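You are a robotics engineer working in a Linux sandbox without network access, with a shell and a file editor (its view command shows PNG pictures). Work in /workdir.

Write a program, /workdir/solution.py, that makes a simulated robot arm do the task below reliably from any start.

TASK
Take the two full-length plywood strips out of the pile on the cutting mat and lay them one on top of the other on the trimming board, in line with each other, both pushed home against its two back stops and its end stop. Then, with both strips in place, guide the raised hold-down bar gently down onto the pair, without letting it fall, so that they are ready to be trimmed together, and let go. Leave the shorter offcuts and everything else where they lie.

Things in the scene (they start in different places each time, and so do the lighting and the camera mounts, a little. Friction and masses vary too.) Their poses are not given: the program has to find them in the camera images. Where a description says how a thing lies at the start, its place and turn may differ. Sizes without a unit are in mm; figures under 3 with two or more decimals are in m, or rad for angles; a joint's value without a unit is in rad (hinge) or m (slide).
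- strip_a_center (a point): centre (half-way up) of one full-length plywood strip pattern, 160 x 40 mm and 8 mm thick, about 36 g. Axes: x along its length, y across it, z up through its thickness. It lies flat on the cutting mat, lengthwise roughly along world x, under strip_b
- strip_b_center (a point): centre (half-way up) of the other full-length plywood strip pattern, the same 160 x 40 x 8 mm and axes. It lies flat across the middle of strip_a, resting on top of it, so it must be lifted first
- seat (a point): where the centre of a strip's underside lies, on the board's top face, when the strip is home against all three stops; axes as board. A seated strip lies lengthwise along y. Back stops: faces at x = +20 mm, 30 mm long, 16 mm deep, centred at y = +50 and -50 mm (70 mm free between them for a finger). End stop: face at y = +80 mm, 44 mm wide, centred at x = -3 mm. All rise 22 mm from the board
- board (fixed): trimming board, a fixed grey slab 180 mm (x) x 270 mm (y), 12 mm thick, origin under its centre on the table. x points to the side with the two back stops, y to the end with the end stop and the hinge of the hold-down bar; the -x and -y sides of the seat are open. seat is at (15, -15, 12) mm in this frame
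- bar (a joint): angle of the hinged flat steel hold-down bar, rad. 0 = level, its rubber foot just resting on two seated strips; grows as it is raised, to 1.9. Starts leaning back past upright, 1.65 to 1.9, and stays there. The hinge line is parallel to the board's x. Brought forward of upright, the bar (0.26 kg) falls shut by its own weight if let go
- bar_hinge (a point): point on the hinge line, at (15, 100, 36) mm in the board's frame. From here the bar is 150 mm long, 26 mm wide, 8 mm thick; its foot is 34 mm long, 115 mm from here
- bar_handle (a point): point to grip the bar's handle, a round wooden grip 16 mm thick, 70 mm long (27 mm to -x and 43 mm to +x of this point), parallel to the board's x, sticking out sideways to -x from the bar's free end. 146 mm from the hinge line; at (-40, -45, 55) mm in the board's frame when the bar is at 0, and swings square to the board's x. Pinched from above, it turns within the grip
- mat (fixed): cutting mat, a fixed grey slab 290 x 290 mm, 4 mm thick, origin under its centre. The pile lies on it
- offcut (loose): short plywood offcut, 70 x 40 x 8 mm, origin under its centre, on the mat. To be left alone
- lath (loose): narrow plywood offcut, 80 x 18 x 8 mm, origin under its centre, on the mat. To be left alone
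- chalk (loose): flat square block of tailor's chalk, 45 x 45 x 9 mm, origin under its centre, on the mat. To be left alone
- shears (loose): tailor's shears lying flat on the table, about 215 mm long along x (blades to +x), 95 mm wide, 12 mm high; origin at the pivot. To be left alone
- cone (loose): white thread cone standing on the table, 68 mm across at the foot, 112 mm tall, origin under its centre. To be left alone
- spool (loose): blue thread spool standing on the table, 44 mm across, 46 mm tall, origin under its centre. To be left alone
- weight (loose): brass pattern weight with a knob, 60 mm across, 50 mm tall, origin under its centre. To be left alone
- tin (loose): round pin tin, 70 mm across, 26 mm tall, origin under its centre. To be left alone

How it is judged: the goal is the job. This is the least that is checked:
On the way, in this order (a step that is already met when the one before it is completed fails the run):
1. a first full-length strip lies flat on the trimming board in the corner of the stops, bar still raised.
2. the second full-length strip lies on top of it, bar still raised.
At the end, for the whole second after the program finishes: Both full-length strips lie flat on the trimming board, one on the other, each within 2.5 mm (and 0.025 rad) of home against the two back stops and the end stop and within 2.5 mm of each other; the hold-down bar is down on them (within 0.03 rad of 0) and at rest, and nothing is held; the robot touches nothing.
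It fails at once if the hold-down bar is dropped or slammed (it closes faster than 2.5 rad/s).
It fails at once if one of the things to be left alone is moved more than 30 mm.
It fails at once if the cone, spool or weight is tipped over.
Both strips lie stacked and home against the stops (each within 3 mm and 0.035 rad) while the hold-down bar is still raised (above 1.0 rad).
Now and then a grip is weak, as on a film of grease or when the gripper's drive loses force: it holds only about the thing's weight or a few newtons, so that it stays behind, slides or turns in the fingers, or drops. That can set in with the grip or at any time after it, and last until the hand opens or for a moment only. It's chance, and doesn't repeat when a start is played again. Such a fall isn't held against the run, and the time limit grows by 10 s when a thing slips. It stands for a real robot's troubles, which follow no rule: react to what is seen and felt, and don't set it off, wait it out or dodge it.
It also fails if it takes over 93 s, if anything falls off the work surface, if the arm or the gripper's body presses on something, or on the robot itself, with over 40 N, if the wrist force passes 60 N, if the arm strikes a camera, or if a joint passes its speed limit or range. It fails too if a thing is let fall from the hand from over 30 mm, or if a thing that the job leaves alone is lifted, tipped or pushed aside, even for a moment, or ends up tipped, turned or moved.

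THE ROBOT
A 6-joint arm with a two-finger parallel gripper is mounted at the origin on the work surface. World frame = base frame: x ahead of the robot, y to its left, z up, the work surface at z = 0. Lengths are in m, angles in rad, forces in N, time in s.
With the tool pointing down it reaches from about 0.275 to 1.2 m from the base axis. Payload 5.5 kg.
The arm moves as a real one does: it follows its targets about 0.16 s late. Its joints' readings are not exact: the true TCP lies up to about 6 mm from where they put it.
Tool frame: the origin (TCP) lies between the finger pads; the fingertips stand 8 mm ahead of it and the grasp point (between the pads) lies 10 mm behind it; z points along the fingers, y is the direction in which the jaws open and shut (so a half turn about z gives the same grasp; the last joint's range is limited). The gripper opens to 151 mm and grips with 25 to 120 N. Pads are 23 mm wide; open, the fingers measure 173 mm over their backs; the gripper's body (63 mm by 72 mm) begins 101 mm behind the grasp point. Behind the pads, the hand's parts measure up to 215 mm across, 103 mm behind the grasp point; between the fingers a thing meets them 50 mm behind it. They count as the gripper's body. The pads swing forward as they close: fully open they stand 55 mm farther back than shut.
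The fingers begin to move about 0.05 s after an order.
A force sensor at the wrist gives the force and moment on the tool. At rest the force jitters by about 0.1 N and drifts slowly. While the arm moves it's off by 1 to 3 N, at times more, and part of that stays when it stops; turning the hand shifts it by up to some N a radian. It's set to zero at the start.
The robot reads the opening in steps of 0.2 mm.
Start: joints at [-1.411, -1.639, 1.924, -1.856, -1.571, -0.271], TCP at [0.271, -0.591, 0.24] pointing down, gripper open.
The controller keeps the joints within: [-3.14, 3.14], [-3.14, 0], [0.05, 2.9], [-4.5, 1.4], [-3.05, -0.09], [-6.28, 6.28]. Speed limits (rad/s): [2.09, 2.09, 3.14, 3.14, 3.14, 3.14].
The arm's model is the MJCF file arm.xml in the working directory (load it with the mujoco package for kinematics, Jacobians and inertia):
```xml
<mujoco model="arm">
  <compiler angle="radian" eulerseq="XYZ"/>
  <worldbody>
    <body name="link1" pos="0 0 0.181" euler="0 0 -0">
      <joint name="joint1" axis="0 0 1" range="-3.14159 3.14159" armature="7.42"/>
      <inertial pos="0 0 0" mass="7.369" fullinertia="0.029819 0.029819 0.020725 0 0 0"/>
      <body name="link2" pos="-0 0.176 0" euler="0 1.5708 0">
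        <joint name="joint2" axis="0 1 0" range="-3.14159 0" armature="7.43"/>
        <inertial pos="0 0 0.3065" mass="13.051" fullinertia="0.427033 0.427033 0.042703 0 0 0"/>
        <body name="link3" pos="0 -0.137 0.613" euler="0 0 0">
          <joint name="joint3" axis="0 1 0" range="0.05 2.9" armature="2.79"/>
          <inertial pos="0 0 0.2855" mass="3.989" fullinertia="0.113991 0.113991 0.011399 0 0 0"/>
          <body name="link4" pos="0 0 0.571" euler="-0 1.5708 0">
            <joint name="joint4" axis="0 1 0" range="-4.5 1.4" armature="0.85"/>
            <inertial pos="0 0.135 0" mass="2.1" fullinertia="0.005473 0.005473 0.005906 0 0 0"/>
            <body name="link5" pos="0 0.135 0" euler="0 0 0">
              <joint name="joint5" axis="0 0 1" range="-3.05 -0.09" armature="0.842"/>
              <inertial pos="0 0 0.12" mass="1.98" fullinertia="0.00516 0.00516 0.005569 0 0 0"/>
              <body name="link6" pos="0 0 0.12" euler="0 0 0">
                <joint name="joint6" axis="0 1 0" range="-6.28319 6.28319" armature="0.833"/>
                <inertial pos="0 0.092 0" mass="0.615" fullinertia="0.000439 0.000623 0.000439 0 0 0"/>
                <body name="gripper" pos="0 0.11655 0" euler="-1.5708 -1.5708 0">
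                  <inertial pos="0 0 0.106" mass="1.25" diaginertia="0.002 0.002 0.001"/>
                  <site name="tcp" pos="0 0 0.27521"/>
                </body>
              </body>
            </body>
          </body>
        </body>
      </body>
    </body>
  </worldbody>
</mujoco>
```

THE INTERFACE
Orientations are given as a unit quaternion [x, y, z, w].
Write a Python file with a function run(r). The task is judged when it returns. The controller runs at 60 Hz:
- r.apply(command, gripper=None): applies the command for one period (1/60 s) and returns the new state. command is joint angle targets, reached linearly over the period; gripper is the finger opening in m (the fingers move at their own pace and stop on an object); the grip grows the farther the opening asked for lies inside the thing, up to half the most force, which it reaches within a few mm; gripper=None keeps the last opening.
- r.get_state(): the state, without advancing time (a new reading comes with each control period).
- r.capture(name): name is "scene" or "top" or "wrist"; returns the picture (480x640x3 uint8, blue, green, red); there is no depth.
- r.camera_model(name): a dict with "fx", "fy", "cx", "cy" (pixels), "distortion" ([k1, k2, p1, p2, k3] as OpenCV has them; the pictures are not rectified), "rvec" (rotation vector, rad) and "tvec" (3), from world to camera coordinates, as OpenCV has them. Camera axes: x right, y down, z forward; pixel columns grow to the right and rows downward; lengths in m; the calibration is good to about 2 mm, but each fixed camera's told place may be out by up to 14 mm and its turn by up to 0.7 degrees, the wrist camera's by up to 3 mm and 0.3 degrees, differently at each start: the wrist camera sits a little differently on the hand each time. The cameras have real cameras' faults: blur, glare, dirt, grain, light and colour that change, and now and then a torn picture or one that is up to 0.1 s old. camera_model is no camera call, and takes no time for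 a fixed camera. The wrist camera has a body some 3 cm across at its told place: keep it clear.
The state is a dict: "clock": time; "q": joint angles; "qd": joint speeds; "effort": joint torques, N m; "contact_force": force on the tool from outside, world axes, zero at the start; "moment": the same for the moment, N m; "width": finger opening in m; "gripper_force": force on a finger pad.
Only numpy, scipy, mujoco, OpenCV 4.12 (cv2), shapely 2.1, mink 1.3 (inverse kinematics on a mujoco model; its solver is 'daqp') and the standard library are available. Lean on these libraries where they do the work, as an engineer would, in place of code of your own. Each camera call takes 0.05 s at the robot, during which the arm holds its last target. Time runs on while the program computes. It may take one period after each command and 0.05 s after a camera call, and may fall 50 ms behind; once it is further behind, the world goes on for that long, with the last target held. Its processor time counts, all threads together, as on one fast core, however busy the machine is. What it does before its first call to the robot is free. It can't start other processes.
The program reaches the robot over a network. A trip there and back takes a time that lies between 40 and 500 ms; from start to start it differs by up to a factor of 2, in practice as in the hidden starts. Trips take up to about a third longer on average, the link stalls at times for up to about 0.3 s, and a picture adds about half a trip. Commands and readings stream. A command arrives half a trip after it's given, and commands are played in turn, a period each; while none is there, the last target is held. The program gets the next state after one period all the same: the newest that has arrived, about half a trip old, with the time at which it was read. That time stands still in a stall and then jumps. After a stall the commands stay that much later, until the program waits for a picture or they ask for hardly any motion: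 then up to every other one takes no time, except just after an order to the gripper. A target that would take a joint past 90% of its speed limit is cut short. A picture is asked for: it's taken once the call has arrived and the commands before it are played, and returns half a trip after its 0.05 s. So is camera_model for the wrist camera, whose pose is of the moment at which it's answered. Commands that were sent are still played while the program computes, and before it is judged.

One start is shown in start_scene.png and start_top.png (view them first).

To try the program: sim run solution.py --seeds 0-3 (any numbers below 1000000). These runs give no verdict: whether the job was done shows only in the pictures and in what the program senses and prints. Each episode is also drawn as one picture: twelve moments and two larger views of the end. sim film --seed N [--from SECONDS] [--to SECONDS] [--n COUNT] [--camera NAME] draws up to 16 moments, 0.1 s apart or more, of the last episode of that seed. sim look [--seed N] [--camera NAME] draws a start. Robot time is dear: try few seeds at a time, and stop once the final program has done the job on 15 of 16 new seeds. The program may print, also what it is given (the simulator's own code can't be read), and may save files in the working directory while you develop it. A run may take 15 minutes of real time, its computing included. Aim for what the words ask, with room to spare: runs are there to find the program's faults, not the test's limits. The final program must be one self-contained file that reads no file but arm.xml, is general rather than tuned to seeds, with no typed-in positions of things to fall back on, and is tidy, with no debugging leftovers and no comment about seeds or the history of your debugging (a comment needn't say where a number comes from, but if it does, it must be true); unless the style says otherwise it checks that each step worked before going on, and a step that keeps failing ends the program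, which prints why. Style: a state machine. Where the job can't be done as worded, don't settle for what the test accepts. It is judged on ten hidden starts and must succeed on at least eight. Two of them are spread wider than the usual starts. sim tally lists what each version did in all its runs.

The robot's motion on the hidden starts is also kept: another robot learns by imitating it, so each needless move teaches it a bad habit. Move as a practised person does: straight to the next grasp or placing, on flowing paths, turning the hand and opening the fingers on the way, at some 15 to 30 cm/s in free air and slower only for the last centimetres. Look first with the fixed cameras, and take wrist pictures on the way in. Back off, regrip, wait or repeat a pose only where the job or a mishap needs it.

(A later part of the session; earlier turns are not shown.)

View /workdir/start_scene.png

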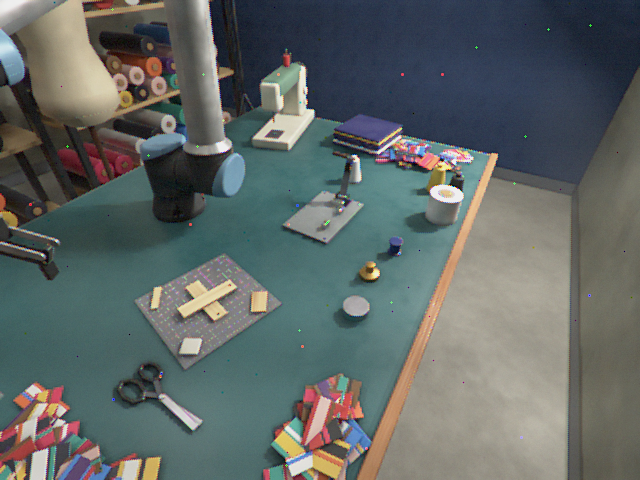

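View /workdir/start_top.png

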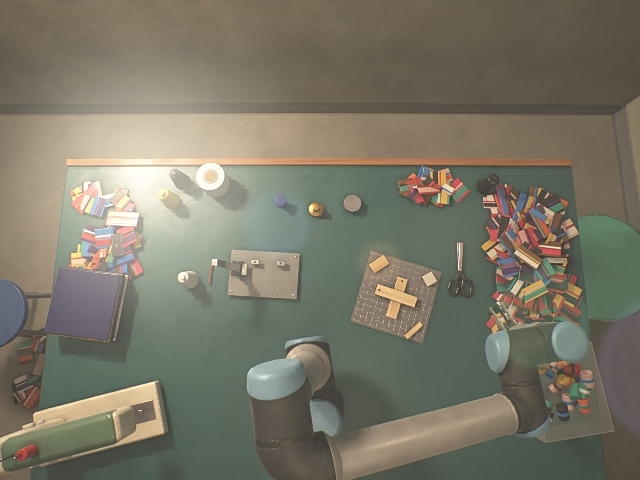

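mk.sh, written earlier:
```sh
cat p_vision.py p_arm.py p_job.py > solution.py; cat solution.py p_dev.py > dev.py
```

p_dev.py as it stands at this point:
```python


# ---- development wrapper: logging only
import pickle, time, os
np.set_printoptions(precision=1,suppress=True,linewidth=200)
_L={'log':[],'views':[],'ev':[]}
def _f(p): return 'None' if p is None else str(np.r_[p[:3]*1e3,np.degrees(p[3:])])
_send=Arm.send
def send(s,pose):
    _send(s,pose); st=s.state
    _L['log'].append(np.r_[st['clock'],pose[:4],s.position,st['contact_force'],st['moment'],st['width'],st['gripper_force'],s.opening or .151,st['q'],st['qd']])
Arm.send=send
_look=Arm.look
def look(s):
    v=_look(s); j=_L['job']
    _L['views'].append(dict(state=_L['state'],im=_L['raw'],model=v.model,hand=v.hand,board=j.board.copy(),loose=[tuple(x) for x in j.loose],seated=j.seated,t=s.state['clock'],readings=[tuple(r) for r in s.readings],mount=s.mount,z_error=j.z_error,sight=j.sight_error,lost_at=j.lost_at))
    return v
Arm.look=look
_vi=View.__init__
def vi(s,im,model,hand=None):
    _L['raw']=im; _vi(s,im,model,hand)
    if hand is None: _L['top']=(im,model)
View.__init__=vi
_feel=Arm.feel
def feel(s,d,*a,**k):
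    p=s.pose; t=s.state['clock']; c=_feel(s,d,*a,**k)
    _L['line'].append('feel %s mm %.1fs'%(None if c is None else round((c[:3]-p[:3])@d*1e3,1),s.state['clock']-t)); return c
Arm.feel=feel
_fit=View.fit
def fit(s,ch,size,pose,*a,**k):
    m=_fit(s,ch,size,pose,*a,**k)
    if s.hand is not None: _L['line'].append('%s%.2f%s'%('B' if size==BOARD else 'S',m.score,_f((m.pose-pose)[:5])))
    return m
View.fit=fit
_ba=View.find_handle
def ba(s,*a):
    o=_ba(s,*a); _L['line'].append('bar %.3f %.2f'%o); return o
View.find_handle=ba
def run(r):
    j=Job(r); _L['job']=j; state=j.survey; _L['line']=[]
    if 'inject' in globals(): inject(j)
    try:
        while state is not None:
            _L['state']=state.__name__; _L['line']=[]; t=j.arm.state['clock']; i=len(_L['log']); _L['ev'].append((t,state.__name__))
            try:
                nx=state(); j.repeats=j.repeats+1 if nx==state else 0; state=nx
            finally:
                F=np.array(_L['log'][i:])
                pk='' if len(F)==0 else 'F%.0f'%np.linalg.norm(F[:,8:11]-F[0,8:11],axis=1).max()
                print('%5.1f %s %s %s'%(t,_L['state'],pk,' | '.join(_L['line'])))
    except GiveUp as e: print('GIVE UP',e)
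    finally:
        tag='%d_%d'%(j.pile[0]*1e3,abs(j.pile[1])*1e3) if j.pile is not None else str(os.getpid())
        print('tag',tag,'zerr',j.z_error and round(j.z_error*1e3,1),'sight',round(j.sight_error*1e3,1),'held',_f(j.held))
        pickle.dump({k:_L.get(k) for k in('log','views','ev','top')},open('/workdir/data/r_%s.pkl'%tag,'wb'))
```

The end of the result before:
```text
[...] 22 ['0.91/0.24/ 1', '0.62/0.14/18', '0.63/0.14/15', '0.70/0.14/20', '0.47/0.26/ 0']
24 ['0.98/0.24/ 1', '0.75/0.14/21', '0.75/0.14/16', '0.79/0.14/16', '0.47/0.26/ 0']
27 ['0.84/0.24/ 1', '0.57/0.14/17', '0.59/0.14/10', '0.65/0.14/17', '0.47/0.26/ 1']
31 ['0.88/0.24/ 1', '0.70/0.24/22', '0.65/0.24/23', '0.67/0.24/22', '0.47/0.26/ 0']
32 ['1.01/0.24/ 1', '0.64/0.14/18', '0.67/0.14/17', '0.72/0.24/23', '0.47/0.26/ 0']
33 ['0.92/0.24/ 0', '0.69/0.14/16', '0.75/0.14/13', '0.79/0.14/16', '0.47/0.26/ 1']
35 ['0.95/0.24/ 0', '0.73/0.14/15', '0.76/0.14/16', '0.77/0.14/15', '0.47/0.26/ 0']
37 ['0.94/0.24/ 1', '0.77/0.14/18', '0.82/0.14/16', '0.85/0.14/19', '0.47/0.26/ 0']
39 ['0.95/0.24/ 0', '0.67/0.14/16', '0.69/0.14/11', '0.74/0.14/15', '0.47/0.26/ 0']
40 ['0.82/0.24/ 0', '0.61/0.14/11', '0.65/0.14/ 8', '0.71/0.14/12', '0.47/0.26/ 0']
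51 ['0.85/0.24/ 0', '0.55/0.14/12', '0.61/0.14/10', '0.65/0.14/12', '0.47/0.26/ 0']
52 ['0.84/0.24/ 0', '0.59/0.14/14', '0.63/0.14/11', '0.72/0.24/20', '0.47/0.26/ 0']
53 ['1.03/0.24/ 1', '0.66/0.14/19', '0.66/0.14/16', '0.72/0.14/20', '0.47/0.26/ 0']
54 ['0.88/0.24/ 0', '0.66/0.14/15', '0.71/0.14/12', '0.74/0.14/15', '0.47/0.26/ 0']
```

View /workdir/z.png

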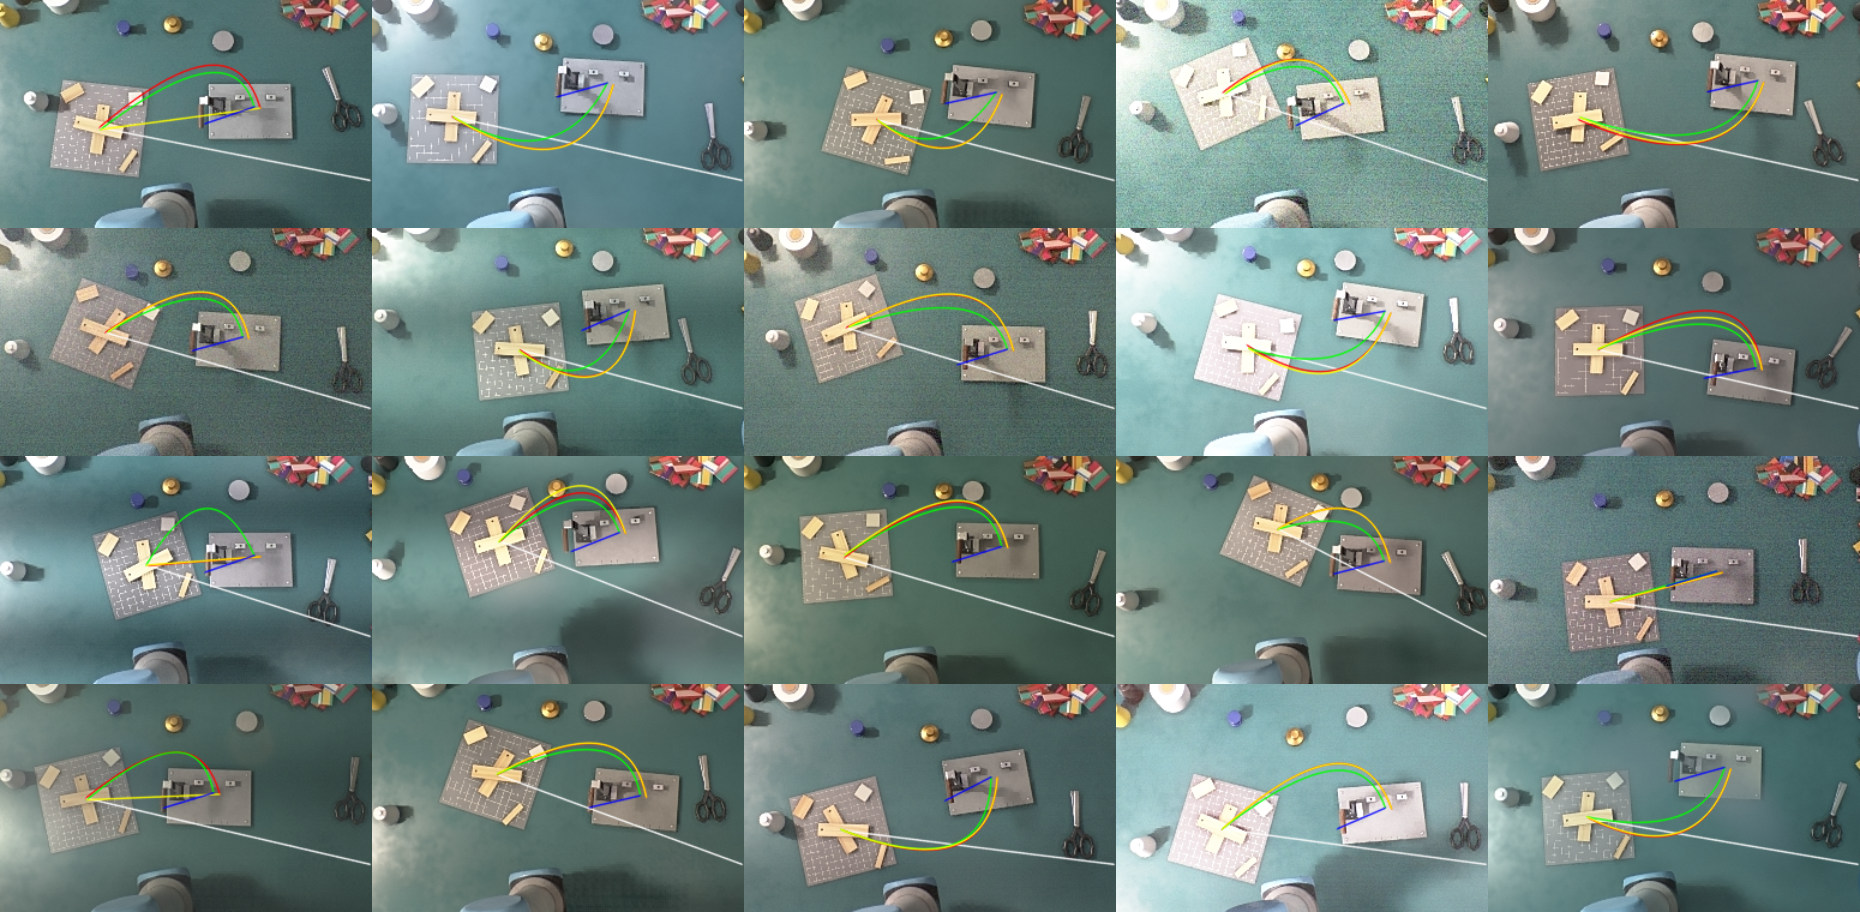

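```bash
cd /workdir; sed -i 's/,sight=j.sight_error//; s/,.sight.,round(j.sight_error\*1e3,1)//' p_dev.py; . ./mk.sh
mkf a "(lambda j,s,p: s=='carry' and j.seated==0 and p[1]<.13,14),(lambda j,s,p: s=='set_down' and j.seated==1 and p[2]<.06,14)"
mkf b "(lambda j,s,p: s=='carry' and j.seated==1 and p[1]<.0,14)"
mkf c "(lambda j,s,p: s=='carry' and j.seated==0 and p[1]<.2,14),(lambda j,s,p: s=='lower_bar' and p[2]<.075,16)"
(sim run dev_a.py --seeds 19 > a.log &  sim run dev_b.py --seeds 24 > b.log & sim run dev_c.py --seeds 22 > c.log ; wait); cat a.log b.log c.log | cut -c1-260
```

```text
seed 19: ran (47.37 s, 0.12 s of it while the program computed)
  peaks (forces smoothed over 0.04 s; joint_speed as a share of its limit): {'wrist_N': 32.29, 'joint_speed': 0.47}
  printed:
      0.0 survey  
      0.0 approach F3 
      3.8 sight_pile  S0.97[-1.1  1.6 -4.2 -1.1  0. ] | S0.80[ 0.7 -0.7  1.  -1.1  0. ]
      4.1 grasp F19 feel 2.9 mm 0.8s
       INJECT 0 8.2 [158.1 126.  137. ]
    8.9 s: a strip slipped from the fingers
      6.3 carry F17 
      8.9 search F3 S1.00[ -0.4   2.6 -11.3  -0.2   0. ] | S1.00[ -9.9   2.8 -11.4 -12.2   0. ] | S1.00[  7.3  -2.2 -11.3  11.8   0. ] | S1.00[  8.4   0.4 -11.2 -12.2   0. ] | S0.00[0. 0. 0. 0. 0.] | S0.27[-1.7 -9.9 32.2  1.   0. ]
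     10.7 approach F2 
     11.7 sight_strip F1 S1.00[ 0.7  1.1 -0.4 -0.   0. ] | S1.00[ 0.  -0.   0.2  0.  -0.1]
     12.0 grasp F21 feel 9.0 mm 1.9s
     15.3 carry F16 
     17.1 aim  B1.00[-1.2  2.7 -0.8 -1.   0. ] | S0.67[ 1.7  0.8 -1.  -0.   0. ]
     17.3 set_down F10 feel 2.1 mm 0.7s
     18.8 push_home F19 feel 3.1 mm 0.4s | feel 3.6 mm 0.4s
     19.8 check_seat  B0.99[-0.5  0.2 -1.6  0.   0. ] | S0.76[ 0.2 -0.6  0.  -0.1  0. ]
     19.9 approach F3 
     22.9 sight_strip  S1.00[ 0.6 -1.   1.3  0.1  0. ]
     23.0 grasp F18 
     24.2 carry F22 
     27.7 aim  B1.00[ 0.3 -0.4 -1.3 -0.1  0. ] | S0.82[ 1.7  0.1 -0.5 -0.1  0. ]
       INJECT 1 28.2 [  9.9 -20.4  59.4]
    28.6 s: a strip slipped from the fingers
     27.9 set_down F1 
     28.6 search F4 S1.00[ 0.1 -2.1  7.8  0.1  0. ] | S0.39[ 2.2 -1.9  2.2  1.4  0. ] | S0.00[1.3 0.8 9.7 0.  0. ] | S0.33[  0.4  13.8 -13.9  -9.5   0. ] | S0.61[  7.   11.9 -27.8  -4.1   0. ] | S0.00[-0.5 -4.2  7.8  0.8  0. ]
     29.8 approach F1 
     30.0 sight_strip F1 S1.00[-0.2  0.1 -0.2  0.2  0. ] | S1.00[ 0.   0.  -0.2 -0.   0.1]
     30.3 grasp F26 feel None mm 2.4s
     34.0 carry F34 
     35.1 aim  B1.00[ 0.1 -0.5 -2.8  0.4  0. ] | S0.72[ 2.2  0.5 -0.5 -0.5  0. ] | S0.58[-0.2 -0.3  0.   0.1  0. ]
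     35.3 set_down F10 feel 4.1 mm 1.0s
     37.2 push_home F21 feel 3.8 mm 0.5s | feel 4.2 mm 0.5s
     38.3 check_seat  B0.94[-0.4  0.9 -1.5 -0.3  0. ] | S0.88[ 0.1 -0.8  0.   0.1  0. ]
     38.5 reach_handle F3 
     40.6 sight_handle  B0.89[-1.1  1.  -0.4  0.3  0. ] | bar 1.656 0.66
     40.7 grasp_handle F12 
     42.0 lower_bar F24 feel 6.7 mm 1.2s
     45.9 check_bar  B0.98[ 2.4  4.1 -1.8 -0.1  0. ] | bar -0.100 0.70 | bar 1.932 0.04
    46.0 s: both strips are home and the bar is down on them
     46.0 done  
    tag 485_203 zerr -3.6 held [-0.8  2.1  0.9 -0.2  0.   0. ]
seed 19 drawn, picture: /workdir/pics/film_25_19.png
1 run
seed 24: ran (38.11 s, 0.09 s of it while the program computed)
  peaks (forces smoothed over 0.04 s; joint_speed as a share of its limit): {'wrist_N': 33.16, 'joint_speed': 0.38}
  printed:
      0.0 survey  
      0.0 approach F4 
      4.0 sight_pile  S0.56[ 2.1  0.9 12.  -3.5  0. ]
      4.2 sight_pile  S0.00[-2.4  1.1  0.6  0.7  0. ]
    4.4 s: the pile does not lie as expected
      4.3 sight_pile  S0.39[-4.2  1.8  1.8  3.2  0. ]
      4.4 approach F1 
      4.9 sight_pile  S0.33[ 7.2 -1.3 12.3 -6.5  0. ]
      5.0 sight_pile  S0.36[-6.3  1.8  9.6  5.3  0. ]
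      5.1 sight_pile  S0.00[ 1.2 -1.3 19.  -3.5  0. ]
      5.2 sight_pile  S0.49[ 2.5 -0.7  9.2 -3.4  0. ] | S0.00[-0.3 -2.7 10.2  0.6  0. ]
      5.3 grasp F23 feel 11.8 mm 2.0s
      8.7 carry F11 
     11.9 aim  B0.00[ 3.5  7.2 -6.9 -0.3  0. ]
     12.0 aim  B1.00[ 0.5 -0.2 -1.8 -0.6  0. ] | S0.56[ 2.7  1.7 -0.1  0.4  0. ]
     12.1 set_down F12 feel 2.2 mm 0.6s
     13.6 push_home F21 feel 3.8 mm 0.5s | feel 2.8 mm 0.4s
     14.6 check_seat  B0.98[-0.4  0.4 -2.3  0.1  0. ] | S0.59[ 0.1 -1.2  0.  -0.7  0. ]
     14.7 approach F3 
     17.7 sight_strip  S0.80[-1.4 -0.8  2.3  0.6  0. ]
     17.8 grasp F17 
       INJECT 0 21.7 [ 92.1  -2.2 129.6]
    22.4 s: a strip slipped from the fingers
     19.1 carry F22 
     22.4 search F10 S0.84[0.9 1.3 4.4 1.1 0. ] | S0.76[ 1.  -2.  11.2  0.1  0. ] | S0.92[ 2.6  0.6 12.6  4.   0. ] | S0.42[ -0.3  15.5 -33.8  -5.9   0. ] | S0.82[  4.    0.7   4.6 -10.8   0. ] | S0.00[ -1.8   1.3 -16.5  -4.7   0. ]
     24.5 approach F3 
     25.6 sight_strip F1 S0.84[-0.3 -1.1 -0.1  0.1  0. ] | S0.94[ 0.1  0.5 -5.  -0.1  3.5]
     25.9 grasp F41 feel None mm 2.0s
    29.8 s: a strip slipped from the fingers
     29.4 carry F29 
     29.8 search F3 S0.78[ 1.4  0.3  0.4 -0.4  0. ] | S0.48[ 2.9  2.2 -4.4  0.8  0. ] | S0.75[-0.3 -0.   4.3 -3.   0. ] | S0.57[-5.7  0.1 -2.4  4.2  0. ] | S0.00[-3.8  0.2 -1.2  5.6  0. ] | S0.23[ 2.8  3.4 -8.  -1.6  0. ] | S0.84[ 0.9 -0.8  3.1  1.1  0. ] | S0
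     32.0 approach F2 
     33.0 sight_strip F1 S0.78[ 0.3  6.9 -8.3  0.   0. ] | S0.80[ 0.   0.  -0.2 -0.   0.1]
     33.3 grasp F24 feel None mm 2.0s
    36.8 s: the bar is between the strip and the seat
     36.8 carry  
     36.8 regrip  
    GIVE UP the raised bar is in the way of the hand
    tag 540_261 zerr -3.8 held [-1.7  2.7  0.9  0.2  0.   0. ]
seed 24 drawn, picture: /workdir/pics/film_24_24.png
1 run
seed 22: ran (39.11 s, 0.12 s of it while the program computed)
  peaks (forces smoothed over 0.04 s; joint_speed as a share of its limit): {'wrist_N': 52.79, 'joint_speed': 0.47}
  printed:
      0.0 survey  
      0.0 approach F3 
      3.8 sight_pile  S1.00[-0.6  1.4 -3.6  0.2  0. ] | S0.72[-0.2  1.3 -0.3  0.1  0. ]
      3.9 grasp F30 feel 3.8 mm 1.6s
       INJECT 0 8.0 [135.2 199.9 132.8]
    8.7 s: a strip slipped from the fingers
      6.9 carry F16 
      8.7 search F4 S1.00[-0.4  3.  -8.2  1.8  0. ] | S1.00[ -7.7   1.   -8.3 -10.2   0. ] | S0.38[  0.8 -18.4  38.2  -2.1   0. ] | S1.00[-3.6  2.4 -8.2 13.8  0. ] | S0.36[ 0.2  2.6 -9.7  0.5  0. ] | S0.00[  3.2 -14.6  32.4   3.2   0. ]
     10.4 approach F3 
     11.5 sight_strip F1 S1.00[ 0.7  0.6  0.6 -0.1  0. ] | S1.00[ 0.  -0.  -0.1 -0.   0. ]
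     11.9 grasp F24 feel 13.3 mm 2.5s
     15.7 carry F13 
     17.6 aim  B1.00[ 3.9  4.8 -1.2  0.1  0. ] | S0.72[-0.3  0.8  3.1  0.   0. ]
     17.8 set_down F13 feel 3.8 mm 0.9s
     19.5 push_home F27 feel 3.8 mm 0.5s | feel 3.2 mm 0.5s
     20.6 check_seat  B0.93[-0.4  0.3 -2.2 -0.   0. ] | S0.76[ 0.3 -0.5  0.  -0.1  0. ]
     20.7 approach F4 
     23.4 sight_strip  S1.00[ 0.2 -0.4  0.2  0.4  0. ]
     23.5 grasp F17 
     24.8 carry F19 
     27.8 aim  B1.00[ 0.4 -0.3 -1.4 -0.1  0. ] | S0.77[-0.2  1.1 -1.9 -0.2  0. ]
     28.0 set_down F10 feel 2.0 mm 0.6s
     29.3 push_home F22 feel 3.9 mm 0.5s | feel 3.7 mm 0.5s
     30.5 check_seat  B0.95[-0.4  0.4 -2.2  0.1  0. ] | S0.73[ 0.3 -0.9  0.   0.3  0. ]
     30.6 reach_handle F5 
     32.7 sight_handle  B0.95[ 1.2 -1.2 -0.7  0.2  0. ] | bar 1.888 0.60
     32.9 grasp_handle F13 
       INJECT 1 35.9 [-40.  -38.3  73.5]
     34.2 lower_bar F41 feel -2.2 mm 0.4s
     37.7 check_bar  B0.98[ 0.2  1.8 -2.8 -0.   0. ] | bar -0.140 0.65 | bar 1.672 0.22
    37.8 s: both strips are home and the bar is down on them
     37.8 done  
    tag 597_173 zerr -3.9 held [-1.1 -0.2  0.9 -0.2  0.   0. ]
seed 22 drawn, picture: /workdir/pics/film_23_22.png
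1 run
```

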